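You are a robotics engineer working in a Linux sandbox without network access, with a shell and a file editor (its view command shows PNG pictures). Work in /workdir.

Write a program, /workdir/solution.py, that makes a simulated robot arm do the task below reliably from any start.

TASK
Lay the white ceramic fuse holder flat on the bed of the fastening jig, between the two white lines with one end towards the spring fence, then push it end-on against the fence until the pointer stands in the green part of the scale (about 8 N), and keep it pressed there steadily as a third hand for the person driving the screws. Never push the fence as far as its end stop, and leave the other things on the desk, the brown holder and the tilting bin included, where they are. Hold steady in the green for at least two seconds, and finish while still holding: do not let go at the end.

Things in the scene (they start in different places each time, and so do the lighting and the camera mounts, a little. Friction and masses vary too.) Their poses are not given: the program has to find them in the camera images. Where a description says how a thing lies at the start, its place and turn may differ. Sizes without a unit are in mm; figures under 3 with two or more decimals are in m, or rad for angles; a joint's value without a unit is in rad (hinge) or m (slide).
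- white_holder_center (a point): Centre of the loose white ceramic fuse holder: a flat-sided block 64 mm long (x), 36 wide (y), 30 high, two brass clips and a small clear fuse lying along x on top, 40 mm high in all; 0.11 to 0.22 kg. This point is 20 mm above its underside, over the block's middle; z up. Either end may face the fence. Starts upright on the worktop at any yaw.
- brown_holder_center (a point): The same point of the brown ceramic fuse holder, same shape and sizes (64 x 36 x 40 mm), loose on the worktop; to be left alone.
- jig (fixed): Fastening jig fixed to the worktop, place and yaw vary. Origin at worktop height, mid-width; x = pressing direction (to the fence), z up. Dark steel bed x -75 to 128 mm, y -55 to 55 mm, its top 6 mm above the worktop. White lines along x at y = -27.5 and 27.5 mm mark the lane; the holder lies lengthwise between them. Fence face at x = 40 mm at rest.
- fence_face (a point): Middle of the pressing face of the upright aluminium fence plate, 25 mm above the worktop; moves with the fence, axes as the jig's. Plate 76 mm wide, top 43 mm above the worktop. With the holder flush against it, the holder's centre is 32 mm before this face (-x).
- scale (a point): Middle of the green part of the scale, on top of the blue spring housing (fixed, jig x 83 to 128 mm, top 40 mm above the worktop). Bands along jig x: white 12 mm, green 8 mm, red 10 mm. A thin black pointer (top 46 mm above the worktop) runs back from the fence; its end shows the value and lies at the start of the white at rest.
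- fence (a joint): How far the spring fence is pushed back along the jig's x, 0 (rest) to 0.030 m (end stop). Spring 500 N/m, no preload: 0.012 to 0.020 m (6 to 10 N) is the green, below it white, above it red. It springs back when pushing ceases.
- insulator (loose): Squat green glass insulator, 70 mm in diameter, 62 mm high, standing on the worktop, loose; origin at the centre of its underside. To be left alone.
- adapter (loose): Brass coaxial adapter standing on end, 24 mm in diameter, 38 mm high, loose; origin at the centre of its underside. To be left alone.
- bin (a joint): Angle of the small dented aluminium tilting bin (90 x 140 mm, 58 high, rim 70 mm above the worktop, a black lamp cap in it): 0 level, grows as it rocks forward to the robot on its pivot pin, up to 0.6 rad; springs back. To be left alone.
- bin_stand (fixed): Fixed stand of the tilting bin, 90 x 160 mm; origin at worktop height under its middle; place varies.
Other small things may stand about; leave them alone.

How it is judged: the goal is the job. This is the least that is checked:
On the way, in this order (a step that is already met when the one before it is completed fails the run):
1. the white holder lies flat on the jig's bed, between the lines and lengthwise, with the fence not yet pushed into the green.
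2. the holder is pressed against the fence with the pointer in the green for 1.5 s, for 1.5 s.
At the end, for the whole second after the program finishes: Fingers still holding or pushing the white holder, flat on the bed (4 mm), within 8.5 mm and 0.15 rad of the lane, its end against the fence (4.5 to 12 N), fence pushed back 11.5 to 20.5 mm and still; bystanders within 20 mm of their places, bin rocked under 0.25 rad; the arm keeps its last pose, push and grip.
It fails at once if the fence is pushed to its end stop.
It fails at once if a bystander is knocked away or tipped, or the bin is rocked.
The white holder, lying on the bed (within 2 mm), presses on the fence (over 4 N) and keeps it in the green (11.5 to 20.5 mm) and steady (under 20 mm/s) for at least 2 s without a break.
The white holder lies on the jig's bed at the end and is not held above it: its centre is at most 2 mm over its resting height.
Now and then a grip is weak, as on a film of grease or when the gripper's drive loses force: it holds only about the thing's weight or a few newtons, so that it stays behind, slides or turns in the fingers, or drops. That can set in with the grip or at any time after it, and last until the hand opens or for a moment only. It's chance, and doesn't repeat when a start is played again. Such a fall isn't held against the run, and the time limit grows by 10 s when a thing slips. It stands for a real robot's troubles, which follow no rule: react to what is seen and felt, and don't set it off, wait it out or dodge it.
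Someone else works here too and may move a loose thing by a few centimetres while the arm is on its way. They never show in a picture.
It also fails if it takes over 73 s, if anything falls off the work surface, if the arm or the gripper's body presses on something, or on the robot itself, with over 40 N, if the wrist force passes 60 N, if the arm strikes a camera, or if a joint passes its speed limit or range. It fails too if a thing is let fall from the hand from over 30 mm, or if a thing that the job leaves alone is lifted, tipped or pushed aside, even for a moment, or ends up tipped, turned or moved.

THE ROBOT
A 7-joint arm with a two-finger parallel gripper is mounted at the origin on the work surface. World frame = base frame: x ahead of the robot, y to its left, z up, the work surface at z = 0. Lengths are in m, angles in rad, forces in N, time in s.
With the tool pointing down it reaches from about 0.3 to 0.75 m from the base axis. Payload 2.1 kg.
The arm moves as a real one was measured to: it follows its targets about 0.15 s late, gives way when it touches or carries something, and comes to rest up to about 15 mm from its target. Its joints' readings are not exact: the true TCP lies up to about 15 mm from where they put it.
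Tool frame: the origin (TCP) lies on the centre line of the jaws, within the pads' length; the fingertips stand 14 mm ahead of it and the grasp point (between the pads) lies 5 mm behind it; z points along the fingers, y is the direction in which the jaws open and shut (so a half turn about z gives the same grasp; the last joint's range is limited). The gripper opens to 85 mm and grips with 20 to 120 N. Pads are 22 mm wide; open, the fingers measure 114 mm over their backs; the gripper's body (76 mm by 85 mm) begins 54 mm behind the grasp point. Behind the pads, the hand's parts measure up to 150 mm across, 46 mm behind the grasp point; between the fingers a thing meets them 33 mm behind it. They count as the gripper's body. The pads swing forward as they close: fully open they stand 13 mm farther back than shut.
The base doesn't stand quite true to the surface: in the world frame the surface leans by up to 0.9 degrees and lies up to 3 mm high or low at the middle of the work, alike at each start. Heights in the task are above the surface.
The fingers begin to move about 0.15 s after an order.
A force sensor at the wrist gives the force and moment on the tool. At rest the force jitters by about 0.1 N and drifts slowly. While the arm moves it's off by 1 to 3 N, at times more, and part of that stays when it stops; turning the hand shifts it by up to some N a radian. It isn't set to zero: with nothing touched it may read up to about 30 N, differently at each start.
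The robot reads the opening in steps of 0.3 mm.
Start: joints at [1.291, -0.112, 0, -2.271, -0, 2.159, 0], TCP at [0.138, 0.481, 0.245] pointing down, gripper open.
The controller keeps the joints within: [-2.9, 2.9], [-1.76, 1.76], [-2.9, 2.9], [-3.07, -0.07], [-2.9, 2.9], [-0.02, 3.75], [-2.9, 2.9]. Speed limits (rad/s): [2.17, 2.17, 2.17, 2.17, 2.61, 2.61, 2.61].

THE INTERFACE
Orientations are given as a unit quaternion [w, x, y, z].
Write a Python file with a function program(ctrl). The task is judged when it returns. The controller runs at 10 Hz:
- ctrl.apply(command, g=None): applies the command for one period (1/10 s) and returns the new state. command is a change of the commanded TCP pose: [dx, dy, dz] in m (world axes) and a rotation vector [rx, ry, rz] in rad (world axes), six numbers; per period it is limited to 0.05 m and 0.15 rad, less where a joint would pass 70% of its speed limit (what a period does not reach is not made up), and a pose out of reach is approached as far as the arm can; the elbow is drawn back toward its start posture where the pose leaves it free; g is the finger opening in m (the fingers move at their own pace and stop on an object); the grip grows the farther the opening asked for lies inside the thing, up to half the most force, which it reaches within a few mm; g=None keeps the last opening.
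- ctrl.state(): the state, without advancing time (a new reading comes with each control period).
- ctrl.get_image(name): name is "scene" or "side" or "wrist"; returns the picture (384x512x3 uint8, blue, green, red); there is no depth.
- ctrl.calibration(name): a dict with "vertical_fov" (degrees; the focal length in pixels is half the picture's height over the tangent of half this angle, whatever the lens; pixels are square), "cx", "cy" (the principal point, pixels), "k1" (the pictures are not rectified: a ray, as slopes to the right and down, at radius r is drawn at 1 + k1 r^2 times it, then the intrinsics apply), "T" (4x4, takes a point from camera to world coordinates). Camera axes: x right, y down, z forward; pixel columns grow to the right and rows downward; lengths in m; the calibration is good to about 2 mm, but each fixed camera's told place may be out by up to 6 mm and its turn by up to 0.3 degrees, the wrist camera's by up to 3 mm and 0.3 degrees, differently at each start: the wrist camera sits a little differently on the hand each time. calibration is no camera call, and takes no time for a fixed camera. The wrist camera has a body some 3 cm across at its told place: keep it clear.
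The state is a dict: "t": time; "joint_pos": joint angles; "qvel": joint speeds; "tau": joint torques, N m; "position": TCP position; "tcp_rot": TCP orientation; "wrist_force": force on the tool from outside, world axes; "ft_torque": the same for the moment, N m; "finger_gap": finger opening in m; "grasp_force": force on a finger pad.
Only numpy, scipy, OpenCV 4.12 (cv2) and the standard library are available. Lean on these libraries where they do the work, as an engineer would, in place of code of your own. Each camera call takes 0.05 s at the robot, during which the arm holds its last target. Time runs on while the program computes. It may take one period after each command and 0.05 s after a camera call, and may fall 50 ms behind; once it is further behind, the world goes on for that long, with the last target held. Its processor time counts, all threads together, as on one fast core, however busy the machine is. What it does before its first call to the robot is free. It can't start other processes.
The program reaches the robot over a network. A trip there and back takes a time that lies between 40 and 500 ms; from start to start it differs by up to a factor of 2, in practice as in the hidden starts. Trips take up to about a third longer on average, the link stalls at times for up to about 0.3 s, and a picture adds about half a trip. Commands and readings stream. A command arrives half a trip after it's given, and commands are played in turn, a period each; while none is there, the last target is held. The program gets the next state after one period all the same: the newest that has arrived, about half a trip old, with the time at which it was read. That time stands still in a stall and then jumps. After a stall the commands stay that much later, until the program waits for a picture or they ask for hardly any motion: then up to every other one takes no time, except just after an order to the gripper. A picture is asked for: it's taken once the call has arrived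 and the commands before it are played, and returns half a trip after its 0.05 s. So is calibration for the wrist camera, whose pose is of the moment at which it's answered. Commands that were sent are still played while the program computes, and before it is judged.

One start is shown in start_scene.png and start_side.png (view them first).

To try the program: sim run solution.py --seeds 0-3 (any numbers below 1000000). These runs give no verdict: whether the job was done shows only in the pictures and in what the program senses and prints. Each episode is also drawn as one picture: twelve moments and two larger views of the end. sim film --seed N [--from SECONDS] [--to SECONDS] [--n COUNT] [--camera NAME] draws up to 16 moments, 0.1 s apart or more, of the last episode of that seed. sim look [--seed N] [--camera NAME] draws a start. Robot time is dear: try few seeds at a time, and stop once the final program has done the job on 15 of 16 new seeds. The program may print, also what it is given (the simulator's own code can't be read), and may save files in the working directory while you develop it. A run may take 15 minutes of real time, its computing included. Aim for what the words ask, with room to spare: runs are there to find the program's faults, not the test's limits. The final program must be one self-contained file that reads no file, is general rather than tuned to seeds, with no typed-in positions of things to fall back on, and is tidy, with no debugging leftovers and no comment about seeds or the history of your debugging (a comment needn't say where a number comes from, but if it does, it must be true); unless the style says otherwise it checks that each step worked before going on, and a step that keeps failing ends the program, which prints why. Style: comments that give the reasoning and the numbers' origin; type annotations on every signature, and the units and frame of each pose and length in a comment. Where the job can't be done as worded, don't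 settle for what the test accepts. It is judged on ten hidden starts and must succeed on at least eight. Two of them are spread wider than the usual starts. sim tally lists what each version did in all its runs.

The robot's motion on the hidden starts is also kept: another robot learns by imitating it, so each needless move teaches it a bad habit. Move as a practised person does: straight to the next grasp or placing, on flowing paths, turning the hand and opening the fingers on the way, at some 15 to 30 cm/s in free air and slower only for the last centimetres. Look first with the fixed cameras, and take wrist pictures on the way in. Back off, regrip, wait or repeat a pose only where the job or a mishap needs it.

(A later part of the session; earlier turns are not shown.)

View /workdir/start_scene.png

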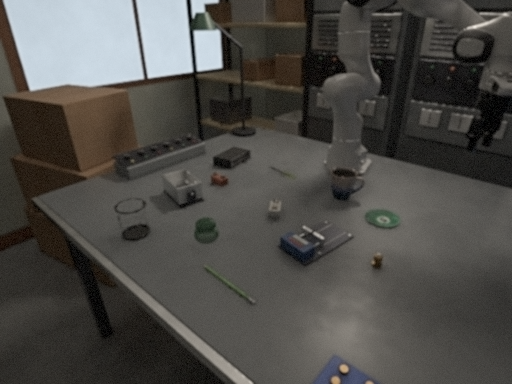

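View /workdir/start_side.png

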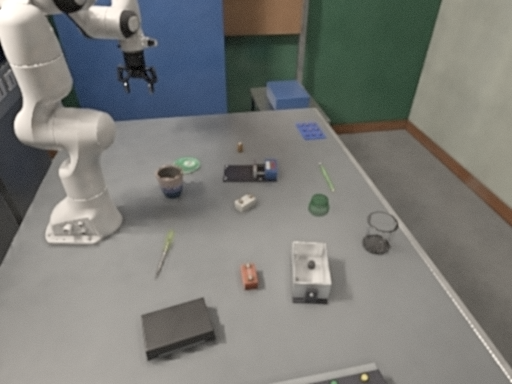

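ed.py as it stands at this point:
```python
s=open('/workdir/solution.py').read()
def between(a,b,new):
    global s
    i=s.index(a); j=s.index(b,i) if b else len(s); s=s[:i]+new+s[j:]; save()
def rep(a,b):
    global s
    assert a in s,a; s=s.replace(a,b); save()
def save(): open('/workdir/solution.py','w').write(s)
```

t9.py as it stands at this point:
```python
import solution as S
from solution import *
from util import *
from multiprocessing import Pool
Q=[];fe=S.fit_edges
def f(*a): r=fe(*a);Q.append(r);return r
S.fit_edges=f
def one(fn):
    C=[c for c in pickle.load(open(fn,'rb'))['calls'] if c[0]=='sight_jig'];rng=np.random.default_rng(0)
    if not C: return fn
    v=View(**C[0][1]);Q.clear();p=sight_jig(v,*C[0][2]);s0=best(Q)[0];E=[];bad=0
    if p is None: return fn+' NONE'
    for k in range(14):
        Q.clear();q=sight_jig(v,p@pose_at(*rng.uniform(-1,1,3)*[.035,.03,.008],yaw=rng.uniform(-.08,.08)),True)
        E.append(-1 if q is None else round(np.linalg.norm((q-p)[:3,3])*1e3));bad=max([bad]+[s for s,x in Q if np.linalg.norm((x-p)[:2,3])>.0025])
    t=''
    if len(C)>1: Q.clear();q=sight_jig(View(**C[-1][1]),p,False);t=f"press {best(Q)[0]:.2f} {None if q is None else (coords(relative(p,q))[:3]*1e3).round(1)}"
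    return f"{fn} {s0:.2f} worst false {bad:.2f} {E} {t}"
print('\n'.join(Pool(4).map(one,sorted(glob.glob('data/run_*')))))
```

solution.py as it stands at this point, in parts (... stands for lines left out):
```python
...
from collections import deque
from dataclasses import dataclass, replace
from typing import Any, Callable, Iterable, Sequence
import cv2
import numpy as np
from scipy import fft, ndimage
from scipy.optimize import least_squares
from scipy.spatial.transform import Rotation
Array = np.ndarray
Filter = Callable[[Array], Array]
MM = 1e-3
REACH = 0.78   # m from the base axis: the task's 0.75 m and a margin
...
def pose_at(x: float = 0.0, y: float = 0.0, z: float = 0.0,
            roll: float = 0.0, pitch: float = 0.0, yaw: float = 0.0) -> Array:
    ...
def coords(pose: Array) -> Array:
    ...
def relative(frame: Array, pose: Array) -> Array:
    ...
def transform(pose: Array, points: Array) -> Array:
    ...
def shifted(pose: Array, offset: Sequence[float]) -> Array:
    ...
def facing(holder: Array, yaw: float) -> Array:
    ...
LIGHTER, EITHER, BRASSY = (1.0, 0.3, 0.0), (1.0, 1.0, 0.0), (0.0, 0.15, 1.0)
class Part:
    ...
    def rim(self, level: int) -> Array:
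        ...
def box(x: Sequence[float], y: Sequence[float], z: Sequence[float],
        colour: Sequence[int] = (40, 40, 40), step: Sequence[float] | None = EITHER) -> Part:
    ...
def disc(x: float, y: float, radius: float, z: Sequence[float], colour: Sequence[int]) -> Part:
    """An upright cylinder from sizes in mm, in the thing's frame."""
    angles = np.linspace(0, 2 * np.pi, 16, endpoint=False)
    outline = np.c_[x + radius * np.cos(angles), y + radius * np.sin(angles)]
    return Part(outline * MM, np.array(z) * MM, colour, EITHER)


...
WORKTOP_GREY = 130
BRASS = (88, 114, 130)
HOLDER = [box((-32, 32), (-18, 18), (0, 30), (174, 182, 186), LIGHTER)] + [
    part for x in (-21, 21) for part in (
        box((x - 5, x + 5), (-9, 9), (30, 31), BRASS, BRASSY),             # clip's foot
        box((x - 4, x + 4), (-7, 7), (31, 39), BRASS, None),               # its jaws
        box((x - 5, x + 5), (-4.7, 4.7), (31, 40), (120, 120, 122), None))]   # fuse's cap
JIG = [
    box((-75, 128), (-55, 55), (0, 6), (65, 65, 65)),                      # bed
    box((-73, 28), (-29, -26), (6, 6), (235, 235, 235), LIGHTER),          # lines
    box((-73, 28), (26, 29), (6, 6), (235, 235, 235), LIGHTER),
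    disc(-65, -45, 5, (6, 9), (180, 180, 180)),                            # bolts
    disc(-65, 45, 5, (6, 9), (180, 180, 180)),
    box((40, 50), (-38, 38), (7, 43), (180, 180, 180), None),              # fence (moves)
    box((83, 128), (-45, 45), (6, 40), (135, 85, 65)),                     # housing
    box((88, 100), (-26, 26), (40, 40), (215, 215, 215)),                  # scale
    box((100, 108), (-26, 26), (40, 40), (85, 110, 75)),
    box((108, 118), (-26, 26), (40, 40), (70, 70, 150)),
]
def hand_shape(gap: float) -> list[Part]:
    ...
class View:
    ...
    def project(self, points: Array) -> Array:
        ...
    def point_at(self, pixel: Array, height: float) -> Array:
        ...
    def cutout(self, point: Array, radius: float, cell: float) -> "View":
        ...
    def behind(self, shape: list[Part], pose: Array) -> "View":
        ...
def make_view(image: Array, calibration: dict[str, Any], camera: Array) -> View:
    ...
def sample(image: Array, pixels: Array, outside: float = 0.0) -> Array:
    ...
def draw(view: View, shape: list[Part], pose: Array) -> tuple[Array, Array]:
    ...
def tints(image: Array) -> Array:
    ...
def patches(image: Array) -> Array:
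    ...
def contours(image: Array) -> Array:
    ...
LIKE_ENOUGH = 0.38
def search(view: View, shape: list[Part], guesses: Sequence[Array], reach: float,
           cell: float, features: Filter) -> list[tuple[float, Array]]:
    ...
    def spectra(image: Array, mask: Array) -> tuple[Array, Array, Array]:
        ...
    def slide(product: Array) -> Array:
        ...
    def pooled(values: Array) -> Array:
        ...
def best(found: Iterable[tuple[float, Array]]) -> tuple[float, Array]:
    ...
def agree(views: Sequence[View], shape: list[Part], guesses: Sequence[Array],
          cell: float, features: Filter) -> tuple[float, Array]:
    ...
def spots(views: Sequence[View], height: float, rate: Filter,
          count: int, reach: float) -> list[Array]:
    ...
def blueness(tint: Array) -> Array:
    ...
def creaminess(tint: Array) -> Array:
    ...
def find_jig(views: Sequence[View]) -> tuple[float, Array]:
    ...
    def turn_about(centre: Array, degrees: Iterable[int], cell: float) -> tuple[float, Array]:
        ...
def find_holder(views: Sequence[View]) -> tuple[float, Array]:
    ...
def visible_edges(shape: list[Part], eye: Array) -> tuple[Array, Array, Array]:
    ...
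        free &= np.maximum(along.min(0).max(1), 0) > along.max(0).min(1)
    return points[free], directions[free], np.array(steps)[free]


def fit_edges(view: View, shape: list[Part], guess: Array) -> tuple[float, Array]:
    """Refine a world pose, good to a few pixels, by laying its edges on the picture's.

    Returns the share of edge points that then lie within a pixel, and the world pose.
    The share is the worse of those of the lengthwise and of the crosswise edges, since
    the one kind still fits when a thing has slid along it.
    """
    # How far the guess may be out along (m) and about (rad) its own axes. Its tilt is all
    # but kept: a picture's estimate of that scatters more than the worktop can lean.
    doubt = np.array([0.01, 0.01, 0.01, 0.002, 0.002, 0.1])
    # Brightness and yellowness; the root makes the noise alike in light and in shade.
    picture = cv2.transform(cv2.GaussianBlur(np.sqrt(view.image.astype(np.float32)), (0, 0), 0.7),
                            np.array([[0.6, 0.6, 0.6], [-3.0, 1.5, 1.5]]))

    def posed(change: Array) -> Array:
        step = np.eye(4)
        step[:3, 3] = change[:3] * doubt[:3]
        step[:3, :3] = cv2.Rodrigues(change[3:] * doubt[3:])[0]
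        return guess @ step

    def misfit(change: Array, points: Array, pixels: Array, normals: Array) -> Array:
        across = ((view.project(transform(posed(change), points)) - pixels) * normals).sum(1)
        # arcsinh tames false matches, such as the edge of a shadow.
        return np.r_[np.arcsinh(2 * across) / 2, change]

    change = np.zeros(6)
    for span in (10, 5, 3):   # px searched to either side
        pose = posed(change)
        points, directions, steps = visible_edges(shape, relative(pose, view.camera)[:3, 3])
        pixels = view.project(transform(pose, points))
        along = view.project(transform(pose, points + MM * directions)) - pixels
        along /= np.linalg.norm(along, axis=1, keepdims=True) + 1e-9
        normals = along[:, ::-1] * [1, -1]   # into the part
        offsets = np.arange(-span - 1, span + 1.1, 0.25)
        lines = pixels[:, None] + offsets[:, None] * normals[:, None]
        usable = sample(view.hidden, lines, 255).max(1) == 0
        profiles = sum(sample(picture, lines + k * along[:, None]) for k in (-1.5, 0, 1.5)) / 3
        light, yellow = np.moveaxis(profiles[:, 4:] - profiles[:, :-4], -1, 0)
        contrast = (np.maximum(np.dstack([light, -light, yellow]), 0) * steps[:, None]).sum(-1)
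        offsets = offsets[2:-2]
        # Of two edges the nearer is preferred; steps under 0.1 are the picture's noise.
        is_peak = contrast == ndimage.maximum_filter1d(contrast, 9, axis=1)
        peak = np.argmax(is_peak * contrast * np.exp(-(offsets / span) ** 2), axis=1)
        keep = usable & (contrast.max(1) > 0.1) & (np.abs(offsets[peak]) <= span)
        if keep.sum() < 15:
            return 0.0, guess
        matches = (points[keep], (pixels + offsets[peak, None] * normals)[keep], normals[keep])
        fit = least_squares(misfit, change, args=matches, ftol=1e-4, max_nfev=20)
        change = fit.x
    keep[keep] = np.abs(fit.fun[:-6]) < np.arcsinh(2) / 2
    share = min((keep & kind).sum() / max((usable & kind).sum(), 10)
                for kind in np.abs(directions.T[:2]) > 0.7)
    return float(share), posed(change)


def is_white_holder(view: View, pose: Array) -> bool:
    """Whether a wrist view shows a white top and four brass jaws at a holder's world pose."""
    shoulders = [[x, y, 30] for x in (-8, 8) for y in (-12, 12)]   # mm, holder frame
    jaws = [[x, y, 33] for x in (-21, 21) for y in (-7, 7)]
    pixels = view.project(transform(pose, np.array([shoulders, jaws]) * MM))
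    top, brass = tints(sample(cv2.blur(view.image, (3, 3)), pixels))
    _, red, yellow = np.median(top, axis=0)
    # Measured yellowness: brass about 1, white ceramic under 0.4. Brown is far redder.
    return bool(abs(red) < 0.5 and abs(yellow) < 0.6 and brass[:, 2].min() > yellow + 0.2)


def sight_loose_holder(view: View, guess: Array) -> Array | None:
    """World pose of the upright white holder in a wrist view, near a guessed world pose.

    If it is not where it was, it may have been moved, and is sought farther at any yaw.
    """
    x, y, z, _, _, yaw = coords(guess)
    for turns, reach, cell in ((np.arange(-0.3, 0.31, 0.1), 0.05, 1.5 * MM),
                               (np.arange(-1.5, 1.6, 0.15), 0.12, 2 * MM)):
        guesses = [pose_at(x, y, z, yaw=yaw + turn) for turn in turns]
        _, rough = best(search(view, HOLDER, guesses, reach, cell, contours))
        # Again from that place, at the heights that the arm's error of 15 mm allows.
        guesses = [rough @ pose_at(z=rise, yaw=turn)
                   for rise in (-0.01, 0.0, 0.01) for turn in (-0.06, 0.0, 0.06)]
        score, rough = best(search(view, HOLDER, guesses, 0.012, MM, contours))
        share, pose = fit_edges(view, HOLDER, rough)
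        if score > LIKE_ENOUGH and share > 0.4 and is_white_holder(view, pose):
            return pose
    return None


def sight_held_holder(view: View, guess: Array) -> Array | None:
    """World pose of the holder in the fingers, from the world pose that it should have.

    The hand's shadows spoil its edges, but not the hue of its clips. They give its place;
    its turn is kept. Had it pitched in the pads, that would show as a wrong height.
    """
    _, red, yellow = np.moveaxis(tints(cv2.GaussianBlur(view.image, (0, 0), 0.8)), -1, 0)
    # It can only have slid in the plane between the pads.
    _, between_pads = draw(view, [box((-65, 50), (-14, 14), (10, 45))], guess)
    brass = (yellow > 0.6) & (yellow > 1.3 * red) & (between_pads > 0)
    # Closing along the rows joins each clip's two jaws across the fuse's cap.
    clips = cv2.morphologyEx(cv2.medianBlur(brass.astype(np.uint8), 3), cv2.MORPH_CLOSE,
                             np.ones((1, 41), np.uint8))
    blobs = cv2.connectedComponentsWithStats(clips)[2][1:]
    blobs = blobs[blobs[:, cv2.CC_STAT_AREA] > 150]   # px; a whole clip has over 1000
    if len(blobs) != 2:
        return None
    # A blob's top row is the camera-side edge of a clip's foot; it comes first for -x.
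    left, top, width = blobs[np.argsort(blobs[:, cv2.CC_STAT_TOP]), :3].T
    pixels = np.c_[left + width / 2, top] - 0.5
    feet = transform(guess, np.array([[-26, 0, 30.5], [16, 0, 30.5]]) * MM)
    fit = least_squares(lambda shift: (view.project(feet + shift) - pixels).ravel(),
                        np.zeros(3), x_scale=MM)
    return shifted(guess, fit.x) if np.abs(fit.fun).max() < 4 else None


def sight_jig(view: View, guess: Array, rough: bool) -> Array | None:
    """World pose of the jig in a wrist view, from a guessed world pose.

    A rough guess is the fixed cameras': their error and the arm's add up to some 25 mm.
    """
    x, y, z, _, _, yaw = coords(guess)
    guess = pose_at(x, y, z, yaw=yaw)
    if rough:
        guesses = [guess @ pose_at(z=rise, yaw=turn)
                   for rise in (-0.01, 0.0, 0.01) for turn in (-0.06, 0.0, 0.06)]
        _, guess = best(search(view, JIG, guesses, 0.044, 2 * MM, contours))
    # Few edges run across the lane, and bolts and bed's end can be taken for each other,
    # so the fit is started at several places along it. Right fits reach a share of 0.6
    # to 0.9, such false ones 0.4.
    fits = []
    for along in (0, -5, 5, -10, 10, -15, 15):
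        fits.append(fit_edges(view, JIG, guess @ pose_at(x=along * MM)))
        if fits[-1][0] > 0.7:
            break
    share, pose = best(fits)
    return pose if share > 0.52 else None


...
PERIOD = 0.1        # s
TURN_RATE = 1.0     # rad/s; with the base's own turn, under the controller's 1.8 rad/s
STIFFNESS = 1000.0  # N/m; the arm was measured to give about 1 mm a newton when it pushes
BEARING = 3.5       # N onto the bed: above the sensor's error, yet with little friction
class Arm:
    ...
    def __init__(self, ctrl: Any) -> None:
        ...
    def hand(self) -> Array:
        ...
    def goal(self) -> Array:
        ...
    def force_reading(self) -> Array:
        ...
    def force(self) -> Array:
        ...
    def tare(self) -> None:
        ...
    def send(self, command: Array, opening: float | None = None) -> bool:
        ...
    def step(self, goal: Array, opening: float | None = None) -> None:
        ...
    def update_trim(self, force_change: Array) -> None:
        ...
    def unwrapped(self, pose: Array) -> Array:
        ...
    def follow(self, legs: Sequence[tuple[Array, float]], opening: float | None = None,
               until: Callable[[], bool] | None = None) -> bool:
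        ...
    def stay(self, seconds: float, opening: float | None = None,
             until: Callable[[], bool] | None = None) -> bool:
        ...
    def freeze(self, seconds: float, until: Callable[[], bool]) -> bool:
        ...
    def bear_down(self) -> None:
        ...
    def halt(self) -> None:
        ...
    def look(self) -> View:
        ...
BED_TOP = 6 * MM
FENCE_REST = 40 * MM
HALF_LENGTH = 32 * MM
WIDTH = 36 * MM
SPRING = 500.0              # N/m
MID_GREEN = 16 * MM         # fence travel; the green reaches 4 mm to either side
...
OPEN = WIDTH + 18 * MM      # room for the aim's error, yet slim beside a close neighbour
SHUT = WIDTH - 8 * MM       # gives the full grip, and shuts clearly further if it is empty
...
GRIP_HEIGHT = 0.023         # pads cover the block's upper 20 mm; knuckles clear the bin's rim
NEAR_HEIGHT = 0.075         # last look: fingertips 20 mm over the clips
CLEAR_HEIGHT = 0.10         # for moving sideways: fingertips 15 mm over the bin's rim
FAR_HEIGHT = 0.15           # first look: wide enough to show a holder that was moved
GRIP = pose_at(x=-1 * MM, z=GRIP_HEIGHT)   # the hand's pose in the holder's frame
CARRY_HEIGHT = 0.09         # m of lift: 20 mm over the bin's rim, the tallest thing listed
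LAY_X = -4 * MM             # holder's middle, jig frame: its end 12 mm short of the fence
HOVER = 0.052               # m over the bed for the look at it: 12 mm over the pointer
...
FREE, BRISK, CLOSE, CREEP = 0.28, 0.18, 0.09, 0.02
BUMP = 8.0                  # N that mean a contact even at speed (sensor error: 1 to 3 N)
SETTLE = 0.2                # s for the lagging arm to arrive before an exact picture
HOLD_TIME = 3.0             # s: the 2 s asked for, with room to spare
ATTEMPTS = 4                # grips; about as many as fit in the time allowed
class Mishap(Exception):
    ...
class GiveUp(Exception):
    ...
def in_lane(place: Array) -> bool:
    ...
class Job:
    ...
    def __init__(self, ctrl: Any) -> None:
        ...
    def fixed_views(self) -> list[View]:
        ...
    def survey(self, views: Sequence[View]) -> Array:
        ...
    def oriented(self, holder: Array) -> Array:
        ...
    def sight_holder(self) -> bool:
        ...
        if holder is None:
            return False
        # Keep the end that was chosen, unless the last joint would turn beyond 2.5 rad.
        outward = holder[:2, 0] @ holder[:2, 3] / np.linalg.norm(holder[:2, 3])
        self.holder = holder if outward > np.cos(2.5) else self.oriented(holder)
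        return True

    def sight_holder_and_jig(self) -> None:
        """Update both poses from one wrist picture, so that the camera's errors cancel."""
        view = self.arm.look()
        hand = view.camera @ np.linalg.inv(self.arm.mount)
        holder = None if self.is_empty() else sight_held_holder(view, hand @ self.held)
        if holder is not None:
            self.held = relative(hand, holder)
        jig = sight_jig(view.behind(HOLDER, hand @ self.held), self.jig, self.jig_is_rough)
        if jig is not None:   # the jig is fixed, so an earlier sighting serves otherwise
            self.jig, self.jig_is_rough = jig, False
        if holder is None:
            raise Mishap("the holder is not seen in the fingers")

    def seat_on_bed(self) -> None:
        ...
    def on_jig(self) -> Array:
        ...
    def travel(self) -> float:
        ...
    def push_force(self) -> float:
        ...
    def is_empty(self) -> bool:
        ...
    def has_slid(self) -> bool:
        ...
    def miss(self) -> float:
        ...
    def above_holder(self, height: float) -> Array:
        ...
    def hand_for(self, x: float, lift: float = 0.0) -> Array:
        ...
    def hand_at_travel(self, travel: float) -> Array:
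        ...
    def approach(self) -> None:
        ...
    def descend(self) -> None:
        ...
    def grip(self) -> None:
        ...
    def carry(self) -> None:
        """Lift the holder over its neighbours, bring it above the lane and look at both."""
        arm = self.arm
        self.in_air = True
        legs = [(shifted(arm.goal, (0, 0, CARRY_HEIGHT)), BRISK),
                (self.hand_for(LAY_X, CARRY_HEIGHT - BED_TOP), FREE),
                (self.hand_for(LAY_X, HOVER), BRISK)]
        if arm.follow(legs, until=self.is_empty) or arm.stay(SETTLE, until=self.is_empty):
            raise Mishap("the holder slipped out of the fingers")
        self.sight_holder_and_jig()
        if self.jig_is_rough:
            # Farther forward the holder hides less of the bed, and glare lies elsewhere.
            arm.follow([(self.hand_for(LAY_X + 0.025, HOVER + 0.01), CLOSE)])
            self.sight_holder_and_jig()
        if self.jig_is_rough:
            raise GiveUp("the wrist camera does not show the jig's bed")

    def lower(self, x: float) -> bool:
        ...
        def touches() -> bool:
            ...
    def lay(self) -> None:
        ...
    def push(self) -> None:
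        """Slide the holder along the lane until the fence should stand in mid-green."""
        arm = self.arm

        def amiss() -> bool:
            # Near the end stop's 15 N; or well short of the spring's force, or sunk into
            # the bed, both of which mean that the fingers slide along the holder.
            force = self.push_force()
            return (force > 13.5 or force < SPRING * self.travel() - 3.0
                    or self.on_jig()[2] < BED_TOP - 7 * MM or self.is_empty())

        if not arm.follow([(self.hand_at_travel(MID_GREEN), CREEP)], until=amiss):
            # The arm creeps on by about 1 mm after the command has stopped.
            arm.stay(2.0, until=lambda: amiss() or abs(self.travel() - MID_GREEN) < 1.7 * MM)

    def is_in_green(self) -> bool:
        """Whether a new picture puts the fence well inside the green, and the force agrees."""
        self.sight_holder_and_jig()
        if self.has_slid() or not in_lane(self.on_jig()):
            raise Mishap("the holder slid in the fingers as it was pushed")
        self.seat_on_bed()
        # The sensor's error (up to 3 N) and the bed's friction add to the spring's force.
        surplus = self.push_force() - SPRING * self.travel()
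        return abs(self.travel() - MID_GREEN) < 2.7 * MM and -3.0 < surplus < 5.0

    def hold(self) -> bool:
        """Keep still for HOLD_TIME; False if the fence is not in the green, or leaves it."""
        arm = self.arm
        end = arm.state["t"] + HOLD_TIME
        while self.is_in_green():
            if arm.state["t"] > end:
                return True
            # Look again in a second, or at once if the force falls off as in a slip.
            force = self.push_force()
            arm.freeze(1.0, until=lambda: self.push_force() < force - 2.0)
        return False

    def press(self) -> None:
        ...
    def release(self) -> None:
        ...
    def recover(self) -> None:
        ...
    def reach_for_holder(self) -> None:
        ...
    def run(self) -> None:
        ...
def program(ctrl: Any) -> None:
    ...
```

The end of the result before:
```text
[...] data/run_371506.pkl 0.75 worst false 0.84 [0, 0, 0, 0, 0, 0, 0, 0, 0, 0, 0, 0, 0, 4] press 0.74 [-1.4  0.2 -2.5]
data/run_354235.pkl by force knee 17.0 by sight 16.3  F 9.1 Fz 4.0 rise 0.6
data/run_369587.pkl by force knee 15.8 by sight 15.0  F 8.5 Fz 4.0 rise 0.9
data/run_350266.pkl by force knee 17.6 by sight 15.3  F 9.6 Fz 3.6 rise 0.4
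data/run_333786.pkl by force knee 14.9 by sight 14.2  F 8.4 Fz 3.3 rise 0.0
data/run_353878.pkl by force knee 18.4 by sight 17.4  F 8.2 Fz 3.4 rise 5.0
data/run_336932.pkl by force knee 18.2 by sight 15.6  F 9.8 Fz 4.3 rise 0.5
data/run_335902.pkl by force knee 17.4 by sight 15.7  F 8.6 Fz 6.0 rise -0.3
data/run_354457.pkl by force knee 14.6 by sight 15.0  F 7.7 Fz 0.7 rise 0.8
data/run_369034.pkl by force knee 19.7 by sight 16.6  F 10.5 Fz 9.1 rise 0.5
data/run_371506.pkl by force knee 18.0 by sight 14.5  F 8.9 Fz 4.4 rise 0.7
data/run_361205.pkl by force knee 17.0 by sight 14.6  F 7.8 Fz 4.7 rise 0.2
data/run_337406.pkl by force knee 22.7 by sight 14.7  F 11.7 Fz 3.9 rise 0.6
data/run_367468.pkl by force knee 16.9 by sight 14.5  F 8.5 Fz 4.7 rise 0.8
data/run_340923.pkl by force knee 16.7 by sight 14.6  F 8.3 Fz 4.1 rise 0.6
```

```bash
cd /workdir; export OPENBLAS_NUM_THREADS=1; python3 - <<'E'
from ed import *
between("    keep[keep] =","def is_white_holder",'''    keep[keep] = np.abs(fit.fun[:-6]) < np.arcsinh(3) / 2   # within 1.5 px
    # A step of 1.5 (some 35 grey levels) counts in full, a faint shadow's for little.
    support = keep * np.minimum(contrast[np.arange(len(peak)), peak] / 1.5, 1)
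    kinds = np.abs(directions.T[:2]) > 0.7
    return float(min(support[kind].sum() / max(usable[kind].sum(), 15) for kind in kinds)), \\
        posed(change)


''')
rep('''    return float(min(support[kind].sum() / max(usable[kind].sum(), 15) for kind in kinds)), \\
        posed(change)''','''    quality = min(support[kind].sum() / max(usable[kind].sum(), 15) for kind in kinds)
    return float(quality), posed(change)''')
between("    Returns the share of edge",'    """\n    # How far','''    Returns the fit's quality (0 to 1) and the world pose. Quality is the share of edge
    points that lie on a clear edge: the worse of those of the lengthwise and of the
    crosswise edges, since the one kind still fits when the pose is wrong along it.
''')
rep("2 * np.pi, 16,","2 * np.pi, 32,")
rep("share, pose = fit_edges","quality, pose = fit_edges"); rep("share > 0.4 and is","quality > 0.15 and is")
rep("share, pose = best(fits)\n    return pose if share > 0.52","quality, pose = best(fits)\n    return pose if quality > 0.35")
rep("> 0.7:\n            break","> 0.8:\n            break")
E
python3 t9.py; python3 t6.py | grep loose | sed 's/moved.*//' | awk '{printf "%s ", $NF} /None/{print}'
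```

```text
data/run_333786.pkl 0.86 worst false 0.42 [0, 0, 0, 0, 0, 0, 0, 0, 0, 0, 0, 0, 0, 0] press 0.72 [-1.8 -0.1 -0.1]
data/run_335902.pkl 0.80 worst false 0.39 [0, 0, 0, 0, 0, 0, 0, 0, 0, 0, 0, 0, 0, 0] press 0.93 [ 0.3  0.2 -2.2]
data/run_336932.pkl 0.97 worst false 0.14 [0, 0, 0, 0, 0, 0, 0, 0, 0, 0, 0, 0, 0, 0] press 0.96 [-0.8 -0.7 -2.6]
data/run_337406.pkl 0.74 worst false 0.17 [0, 0, 0, 0, 0, 0, 0, 0, 0, 0, 0, 0, 0, 0] press 0.80 [ 0.1 -0.9 -1.2]
data/run_340923.pkl 0.94 worst false 0.12 [0, 0, 0, 0, 0, 0, 0, 0, 0, 0, 0, 0, 0, 0] press 0.94 [-0.8 -0.4 -2.2]
data/run_350266.pkl 0.89 worst false 0.15 [0, 0, 0, 0, 0, 0, 0, 0, 0, 0, 0, 0, 0, 0] press 0.85 [-0.3 -2.5 -0.3]
data/run_353878.pkl 0.85 worst false 0.15 [0, 0, 0, 0, 0, 0, 0, 0, 0, 0, 0, 0, 0, 0] press 0.84 [-0.7  1.4  0.1]
data/run_354235.pkl 0.97 worst false 0.36 [0, 0, 0, 0, 0, 0, 0, 0, 0, 0, 0, 0, 0, 0] press 0.98 [-1.5 -0.3 -1.9]
data/run_354457.pkl 0.81 worst false 0.15 [0, 0, 0, 0, 0, 0, 0, 0, 0, 0, 0, 0, 0, 0] press 0.78 [-1.1  0.8 -0.8]
data/run_361205.pkl 0.93 worst false 0.15 [0, 0, 0, 0, 0, 0, 0, 0, 0, 0, 0, 0, 0, 0] press 0.87 [-0.9 -1.2 -1.8]
data/run_367468.pkl 0.90 worst false 0.15 [0, 0, 0, 0, 0, 0, 0, 0, 0, 0, 0, 0, 0, 0] press 0.83 [-0.1  0.7 -0.1]
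data/run_369034.pkl 0.90 worst false 0.13 [0, 0, 0, 0, 0, 0, 0, 0, 0, 0, 0, 0, 0, 0] press 0.84 [-1.2 -0.4 -0.4]
data/run_369587.pkl 0.88 worst false 0.20 [0, 0, 0, 0, 0, 0, 0, 0, 0, 0, 0, 0, 0, 0] press 0.92 [-1.1 -1.1 -1. ]
data/run_371506.pkl 0.83 worst false 0.07 [0, 0, 0, 0, 0, 0, 0, 0, 0, 0, 0, 0, 0, 0] press 0.89 [-1.4  0.2 -2.4]
[0.64] [0.52] [0.67] [0.5] [0.78] [0.66] [0.69] [0.45] [0.6] [0.41] [0.74] [0.6] [0.62] [0.54] [0.37] [0.63] [0.57] [0.75] [0.47] [0.72] [0.63] [0.72] [0.44] [0.76] [0.66] [0.61] [0.55] [0.74] [0.65]
```

```bash
cd /workdir; export OPENBLAS_NUM_THREADS=1; python3 - <<'E'
from ed import *
rep('''Right fits reach a share of 0.6
    # to 0.9, such false ones 0.4.''','''In sample pictures right fits had
    # a quality over 0.7, false ones about 0.4 at most; glare may lower both.''')
rep("> 0.8:\n            break","> 0.7:\n            break"); rep("quality > 0.35","quality > 0.43")
rep('''    def sight_holder_and_jig(self) -> None:
        """Update both poses from one wrist picture, so that the camera's errors cancel."""''','''    def sight_holder_and_jig(self) -> bool:
        """Update both poses from one wrist picture, so that the camera's errors cancel.

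        Returns whether the jig was seen.
        """''')
rep("if jig is not None:   # the jig is fixed, so an earlier sighting serves otherwise","if jig is not None:")
rep('''not seen in the fingers")
''','''not seen in the fingers")
        return jig is not None
''')
rep('''        self.sight_holder_and_jig()
        if self.has_slid() or''','''        jig_seen = self.sight_holder_and_jig()
        if self.has_slid() or''')
between("        # The sensor's error (up to 3 N)","    def hold(self)",'''        # Friction on the bed was measured to add about 0.7 N to the spring's force.
        surplus = self.push_force() - 0.7 - SPRING * self.travel()
        if not jig_seen:
            # The earlier sighting and the force are then about equally good: meet halfway.
            self.jig = self.jig @ pose_at(x=-np.clip(surplus, -3, 3) / SPRING / 2)
        # Sight is good to about 1 mm, the force to 3 N.
        return abs(self.travel() - MID_GREEN) < 2.7 * MM and abs(surplus) < 3.0

''')
between("        if not arm.follow([(self.hand_at_travel(MID_GREEN)","    def is_in_green",'''        aim = MID_GREEN - MM   # the arm creeps on by 1 to 2 mm after the command has stopped
        if not arm.follow([(self.hand_at_travel(aim), CREEP)], until=amiss):
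            arm.stay(2.0, until=lambda: amiss() or abs(self.travel() - aim) < 1.5 * MM)

''')
E
cat > r.sh <<'E'
cat solution.py devtail.py $2 > dev.py; sim run dev.py --seeds $1 > out_$1.txt; grep -v -e 'sight_held' -e approach: -e descend: -e carry: -e drawn -e printed out_$1.txt | awk '/sight_holder_and_jig|sight_jig/{if(++k>4)next} /^seed|Attempt|hold:/{k=0} {print}' | sed 's/peaks (.*limit): //; s/  */ /g' | cut -c1-190
E
bash r.sh 12; bash r.sh 14-17
```

```text
seed 12: ran (20.68 s, 1.38 s of it while the program computed)
 {'wrist_N': 8.98, 'joint_speed': 0.45}
 sight_loose_holder [ 559.3 -203.8 1.8 -1.3 -0.8 735.6] s0.64 s0.66 e0.69 0.07s
 sight_loose_holder [ 560.4 -206.6 3.1 0.1 -1.3 737.6] s0.66 s0.63 e0.47 0.08s
 7.8 grip: err [ 1. -0. 3. -5. -2. 6.] F [-0.4 -0.2 -0.1] g 34.6 64 held [ 0. 0. -26. 0. 2. 0.]
 sight_jig [ 438.5 259.6 8.4 0.7 0.4 -256.3] s0.50 e0.14 e0.64 e0.06 e0.64 e0.09 e0.14 e0.05 0.42s
 11.0 sight_holder_and_jig: err [-3. -4. -3. -7. 22. -1.] F [-0.1 -0.1 -1.9] g 34.6 64 held [ -0. -1. -23. -0. 2. 0.] onjig [ -5.5 -13.5 52.2 -8.1 21.5 11. ] Fx 0.1
 12.8 lay: err [ 1. -1. 10. 1. -4. -0.] F [-0.4 0.8 2.6] g 34.6 65 onjig [-2.4 -1.1 7.5 1.5 -3.7 -0.5] Fx 0.6
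 15.3 push: err [-1. 2. 0. -3. 4. -4.] F [-7.7 2. 4.1] g 34.6 65 onjig [21.8 2. 8. -3.1 3.5 -4.4] Fx 8.0
 sight_jig [ 437.6 259.1 7.4 3.1 0.9 -260.8] e0.80 0.05s
 15.5 sight_holder_and_jig: err [ 0. 2. 0. -2. 4. -3.] F [-7.9 2. 3.8] g 34.6 65 held [ -0. -1. -23. -0. 2. 0.] onjig [23.2 2.8 9. -4.4 3.4 1.9] Fx 8.2
 19.3 hold: err [ 1. 2. 1. 1. 7. -2.] F [-8.3 3.2 3.9] g 34.6 65 onjig [24.6 2.5 6. -0.9 8.3 3.2] Fx 8.8
 Holding: fence at 16.6 mm, pushing with 8.8 N.
 log 337406
1 run
seed 14: ran (19.71 s, 1.21 s of it while the program computed)
 {'wrist_N': 9.08, 'joint_speed': 0.58}
 sight_loose_holder [ 590.8 -53.2 1.1 -1.3 -0.4 1139.1] s0.64 s0.65 e0.58 0.07s
 sight_loose_holder [ 590.1 -53.9 2.8 -0.1 -0.5 1144.3] s0.66 s0.65 e0.47 0.07s
 7.3 grip: err [ 2. -0. 2. -4. -4. 15.] F [-0.3 0.2 0.1] g 34.9 63 held [ 0. 0. -25. 0. 4. 0.]
 sight_jig [517. 167.4 5.9 0. -0.2 279.8] s0.41 e0.04 e0.13 e0.05 e0.50 e0.05 e0.51 e0.04 0.35s
 9.7 sight_holder_and_jig: err [-2. 0. -1. 0. 17. 10.] F [-0.3 0.3 -1. ] g 34.9 63 held [ 0. 0. -22. 0. 4. -0.] onjig [-9. -1.6 55.9 0.3 17.2 26.9] Fx 0.2
 11.4 lay: err [-1. -2. 8. -5. -5. 3.] F [-0.1 -0.2 2.8] g 34.9 63 onjig [-5. -1.4 6.9 -5.2 -4.9 3.3] Fx 0.1
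 14.1 push: err [-1. -1. 1. 1. 10. -2.] F [-7.7 -2.7 4.2] g 34.9 63 onjig [21.6 -0.3 7.6 1. 10.3 -1.5] Fx 8.1
 sight_jig [516. 167.8 5.2 1.3 -1.7 283.7] e0.86 0.04s
 14.4 sight_holder_and_jig: err [-1. -0. 1. 1. 10. -2.] F [-7.7 -2.8 4.1] g 34.9 63 held [ 0. 0. -22. 0. 4. -0.] onjig [22.9 -1. 8.3 -0.3 11.4 -5.4] Fx 8.2
 18.3 hold: err [-1. -0. 1. 2. 10. -2.] F [-7.6 -3.2 3.9] g 34.9 63 onjig [24.3 -1. 6. 1.4 11.4 -4.8] Fx 8.2
 Holding: fence at 16.3 mm, pushing with 8.2 N.
 log 345562
seed 15: ran (35.0 s, 2.51 s of it while the program computed)
 {'wrist_N': 10.29, 'joint_speed': 0.61}
 sight_loose_holder [428.3 -96.7 0.5 -1.2 -0.6 554.2] s0.65 s0.66 e0.57 0.07s
 sight_loose_holder [426.7 -96.9 3.3 0. -0.9 559.9] s0.63 s0.62 e0.53 0.07s
 7.7 grip: err [ 1. 1. 2. 2. -8. -3.] F [ 0.1 -0.3 -0.1] g 34.6 62 held [ -1. 0. -25. 0. 8. 0.]
 sight_jig [ 498.3 141.9 11.2 1.1 -0.9 -358.2] s0.25 e0.09 e0.73 0.14s
 10.3 sight_holder_and_jig: err [-1. -2. -3. -2. 13. 21.] F [ 0.1 -0.6 -1.8] g 34.6 62 held [ -1. -3. -24. -0. 8. -0.] onjig [-6.5 -9.7 47.6 -3.1 13.8 29.6] Fx -0.3
 12.2 lay: err [ 1. -1. 11. -1. -1. -0.] F [-1. -0.2 4.5] g 34.6 63 onjig [-3. -0.2 1.8 -0.6 -0.6 -0.1] Fx 0.8
 14.7 push: err [-0. 2. 0. -7. 5. -6.] F [-8.1 3.6 4.9] g 34.6 63 onjig [22. 1.6 2.2 -6.9 4.9 -6.2] Fx 8.8
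 sight_jig [ 496. 142.5 5.6 3.1 -0.9 -367.6] e0.83 0.05s
 15.0 sight_holder_and_jig: err [ 1. 1. 0. -3. 6. -4.] F [-8.2 3.8 4.3] g 34.6 63 held [ -2. -3. -23. -0. 8. -0.] onjig [25.3 2. 8.9 -5.5 6.6 5.7] Fx 9.0
 15.0 hold: err [ 1. 1. 0. -3. 6. -4.] F [-8.2 3.8 4.3] g 34.6 63 onjig [26.9 1.6 6. -5.5 6.6 5.7] Fx 9.0
 16.9 push: err [ 1. 1. 0. -6. 10. 7.] F [-5.5 3.7 6.3] g 34.6 63 onjig [23.6 1. 5.8 -5.8 10.2 7.2] Fx 6.5
 sight_jig [ 495.5 142.6 5.4 2.5 -1. -367.5] e0.69 e0.21 e0.10 e0.61 e0.13 e0.42 e0.05 0.31s
 17.2 sight_holder_and_jig: err [-1. 1. 0. -6. 10. 9.] F [-5.5 3.6 5.4] g 34.6 63 held [ -2. -3. -23. -0. 8. 0.] onjig [20.2 0.6 8.9 -5. 9.8 8.4] Fx 6.4
 sight_jig [ 495.9 142.6 5.5 2.5 -1.4 -367.6] e0.75 0.05s
 18.5 sight_holder_and_jig: err [-2. 1. 0. -5. 9. 9.] F [-4.6 3.2 3.9] g 34.6 63 held [ -2. -3. -23. -0. 8. -0.] onjig [19.3 0.2 8.8 -4.3 9.4 8.7] Fx 5.4
 18.5 hold: err [-2. 1. 0. -5. 9. 9.] F [-4.6 3.2 3.9] g 34.6 63 onjig [20.8 -0.1 6. -4.3 9.4 8.7] Fx 5.4
 19.9 push: err [-1. 0. 0. -2. 5. 7.] F [-6.1 3.8 1.5] g 34.6 62 onjig [21.7 -0.4 6.1 -1.7 5.3 7.2] Fx 7.1
 sight_jig [ 496.1 142.7 5.5 2.3 -1. -367.5] e0.73 0.05s
 20.2 sight_holder_and_jig: err [-1. -1. 0. -1. 4. 5.] F [-6.1 3.8 0.9] g 34.6 62 held [ -2. -3. -23. 0. 8. 0.] onjig [20.7 -0.8 8.9 -1.1 3.8 5.2] Fx 7.1
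 sight_jig [ 486.8 146.2 5.7 2.1 -0.5 -365.6] e0.56 e0.23 e0.08 e0.59 e0.14 e0.41 e0.10 0.33s
 21.5 sight_holder_and_jig: err [-1. -1. 0. -1. 4. 5.] F [-6.3 3.9 1. ] g 34.6 62 held [ -2. -3. -23. -0. 8. 0.] onjig [30.7 -0.8 8.8 -0.7 3.1 3.1] Fx 7.3
 21.5 hold: err [-1. -1. 0. -1. 4. 5.] F [-6.3 3.9 1. ] g 34.6 62 onjig [32.2 -1.2 6. -0.7 3.1 3.1] Fx 7.3
 21.9 push: err [-0. -1. 0. -1. 4. 5.] F [-6.2 4. 0.9] g 34.6 62 onjig [32.2 -1.2 6. -0.7 3.1 3.1] Fx 7.3
 sight_jig [ 487. 146.2 5.6 2.2 -0.7 -366. ] e0.57 e0.40 e0.23 e0.21 e0.56 e0.00 e0.11 0.31s
 22.2 sight_holder_and_jig: err [-0. -1. 0. -1. 4. 5.] F [-6.3 4. 1. ] g 34.6 62 held [ -2. -3. -23. -0. 8. 0.] onjig [30.6 -0.8 8.8 -0.7 3.1 3.4] Fx 7.3
 22.2 hold: err [-0. -1. 0. -1. 4. 5.] F [-6.3 4. 1. ] g 34.6 62 onjig [32.1 -1.1 6. -0.7 3.1 3.4] Fx 7.3
 Attempt 1: the fence does not stay in the green.
 24.2 release: err [ 2. -1. 2. 7. -13. -9.] F [ 0.3 -0.1 1.7] g 54.1 0 onjig [ 20.4 2.3 7.7 18.8 -27. -9.9] Fx -0.3
 sight_loose_holder [ 501.2 143.9 12.5 0.2 -1.8 -374.1] s0.48 s0.54 e0.41 0.09s
 24.5 recover: err [ 2. -1. 2. 8. -14. -9.] F [ 0.3 -0.1 1.8] g 54.1 0 onjig [ 20.8 2.2 7.8 19.2 -27.9 -10.5] Fx -0.3
 26.4 grip: err [ 0. -0. 2. 3. -11. 2.] F [0.7 0.1 0.1] g 34.6 63 held [ 0. 0. -25. 0. 11. 0.]
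 26.4 push: err [-0. -0. -1. 1. -9. 2.] F [0.8 0.1 0.2] g 34.6 64 onjig [13.7 2.5 6.3 -1.5 1.3 -6.2] Fx -0.7
 sight_jig [ 495.4 143. 5.7 2.2 0.3 -368. ] e0.13 e0.10 e0.69 e0.02 e0.66 e0.04 e0.10 0.32s
 26.8 sight_holder_and_jig: err [-0. -0. -1. -2. -6. 2.] F [ 0.8 -0. 0.6] g 34.6 64 held [ 0. -3. -22. 0. 11. 0.] onjig [ 4.8 -0.8 9.3 -3.6 3. -4.3] Fx -0.7
 26.8 hold: err [-0. -0. -1. -2. -6. 2.] F [ 0.8 -0. 0.6] g 34.6 64 onjig [ 6.7 -1.3 6. -3.6 3. -4.3] Fx -0.7
 29.2 push: err [-0. 1. -0. -4. 8. -5.] F [-6.7 3.5 4.2] g 34.6 64 onjig [22.2 0.6 6.2 -3.6 8. -4.6] Fx 7.5
 sight_jig [ 495.9 142.7 5.6 2.4 -0.8 -367.6] e0.81 0.04s
 29.6 sight_holder_and_jig: err [ 1. -0. -0. -3. 8. -3.] F [-6.8 3.7 4. ] g 34.6 64 held [ 0. -3. -22. 0. 11. 0.] onjig [21.3 0.3 9.7 -2.8 9. -3. ] Fx 7.7
 sight_jig [ 496. 142.6 5.5 2.5 -1.1 -367.4] e0.76 0.05s
 30.9 sight_holder_and_jig: err [ 1. -1. -0. -3. 8. -3.] F [-7.3 4.2 4. ] g 34.6 64 held [ 0. -3. -22. -0. 11. 0.] onjig [21.3 0.4 9.7 -2.9 9.3 -3.2] Fx 8.3
 33.6 hold: err [ 1. -1. -0. -3. 8. -3.] F [-7.1 4.3 4.1] g 34.6 64 onjig [23.4 0. 6. -2.8 9.3 -3.2] Fx 8.2
 Holding: fence at 15.4 mm, pushing with 8.2 N.
 log 349178
seed 16: ran (19.39 s, 0.92 s of it while the program computed)
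 {'wrist_N': 11.3, 'joint_speed': 0.28}; upsets: ['white_holder was moved 20 mm at 3.6 s']
 sight_loose_holder [ 390.8 -225.9 0.1 0.2 -0.8 -508.1] s0.61 s0.64 e0.63 0.08s
 sight_loose_holder [ 389.6 -226.9 1.9 0. -1. -506.8] s0.58 s0.57 e0.49 0.07s
 7.9 grip: err [ 1. 0. 2. 7. -6. -3.] F [-0.2 -0.4 -0.2] g 34.6 62 held [ -0. 0. -25. 0. 6. 0.]
 sight_jig [ 624.2 49.4 9.8 1.3 0.1 -129.7] s0.74 e0.90 0.09s
 10.9 sight_holder_and_jig: err [ 2. 1. -3. 19. -14. 17.] F [ 0.1 0.2 -1.3] g 34.6 62 held [ -2. -1. -22. 0. 6. 0.] onjig [-11.7 7.8 49.8 18. -14.1 41.9] Fx -0.1
 12.5 lay: err [-3. -1. 10. -9. 22. 6.] F [-1.2 0. 3.1] g 34.6 63 onjig [-7.3 -1.3 4.8 -9. 21.6 5.6] Fx 1.2
 14.9 push: err [ -1. -1. -0. -5. 6. -16.] F [-9.4 -0.5 5.1] g 34.6 63 onjig [ 21.9 -1.5 4.7 -4.8 6.4 -15.8] Fx 9.2
 sight_jig [ 623.1 49.6 5.2 2.3 -1.4 -125.3] e0.82 0.04s
 15.3 sight_holder_and_jig: err [ 0. -2. 0. -5. 10. -11.] F [-9.7 -0.6 5.1] g 34.6 63 held [ -2. -1. -22. 0. 6. -0.] onjig [ 24.5 -1.7 9.4 -6.1 11.9 -15.3] Fx 9.6
 18.0 hold: err [ 1. -2. 0. -2. 12. -10.] F [-10.3 -0.7 4.8] g 34.6 63 onjig [ 26.4 -2. 6. -3.3 12.9 -12.4] Fx 10.2
 Holding: fence at 18.4 mm, pushing with 10.2 N.
 log 371592
seed 17: ran (20.46 s, 0.94 s of it while the program computed)
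 {'wrist_N': 9.98, 'joint_speed': 0.25}
 sight_loose_holder [ 464.6 -180.4 0.5 0.1 -0.5 -1610.9] s0.63 s0.65 e0.75 0.07s
 sight_loose_holder [ 462.9 -178.1 1.9 0. -0.7 -1601.6] s0.63 s0.62 e0.64 0.07s
 7.8 grip: err [ 2. 1. 2. 9. 7. -4.] F [ 0. -0.3 -0.2] g 34.9 62 held [ 2. 0. -25. 0. -7. 0.]
 sight_jig [ 563.4 143.4 8.4 0. -0.2 -116.5] s0.39 e1.00 0.08s
 10.9 sight_holder_and_jig: err [-2. -0. -3. 12. 5. -8.] F [ 0.6 0.5 -1.9] g 34.9 62 held [ 2. -1. -23. 0. -7. 0.] onjig [-6.8 -4.4 50.2 11.7 5.5 4.2] Fx -0.5
 12.4 lay: err [ 1. -1. 9. -4. 3. 14.] F [-0.7 -0.1 4.3] g 34.9 63 onjig [-3.2 -1.4 5.1 -3.5 2.7 13.8] Fx 0.7
 15.1 push: err [-1. -1. 1. -3. 8. -1.] F [-8.8 -0.4 4.6] g 34.9 63 onjig [21.6 -1.1 5.7 -3.1 8.4 -1.3] Fx 8.7
 sight_jig [ 562.2 143.2 6. 2. -1.9 -114.1] e0.92 0.04s
 15.4 sight_holder_and_jig: err [-1. -1. 1. -3. 8. -0.] F [-9. -0.4 4.4] g 34.9 63 held [ 2. -1. -23. 0. -7. 0.] onjig [23.2 -0.8 8.1 -4.7 10. -2.9] Fx 8.9
 19.1 hold: err [-1. -1. 1. -3. 9. -0.] F [-9.7 -0.3 5. ] g 34.9 63 onjig [24.6 -1. 6. -4.9 10.5 -3.1] Fx 9.6
 Holding: fence at 16.6 mm, pushing with 9.6 N.
 log 349477
4 run
```

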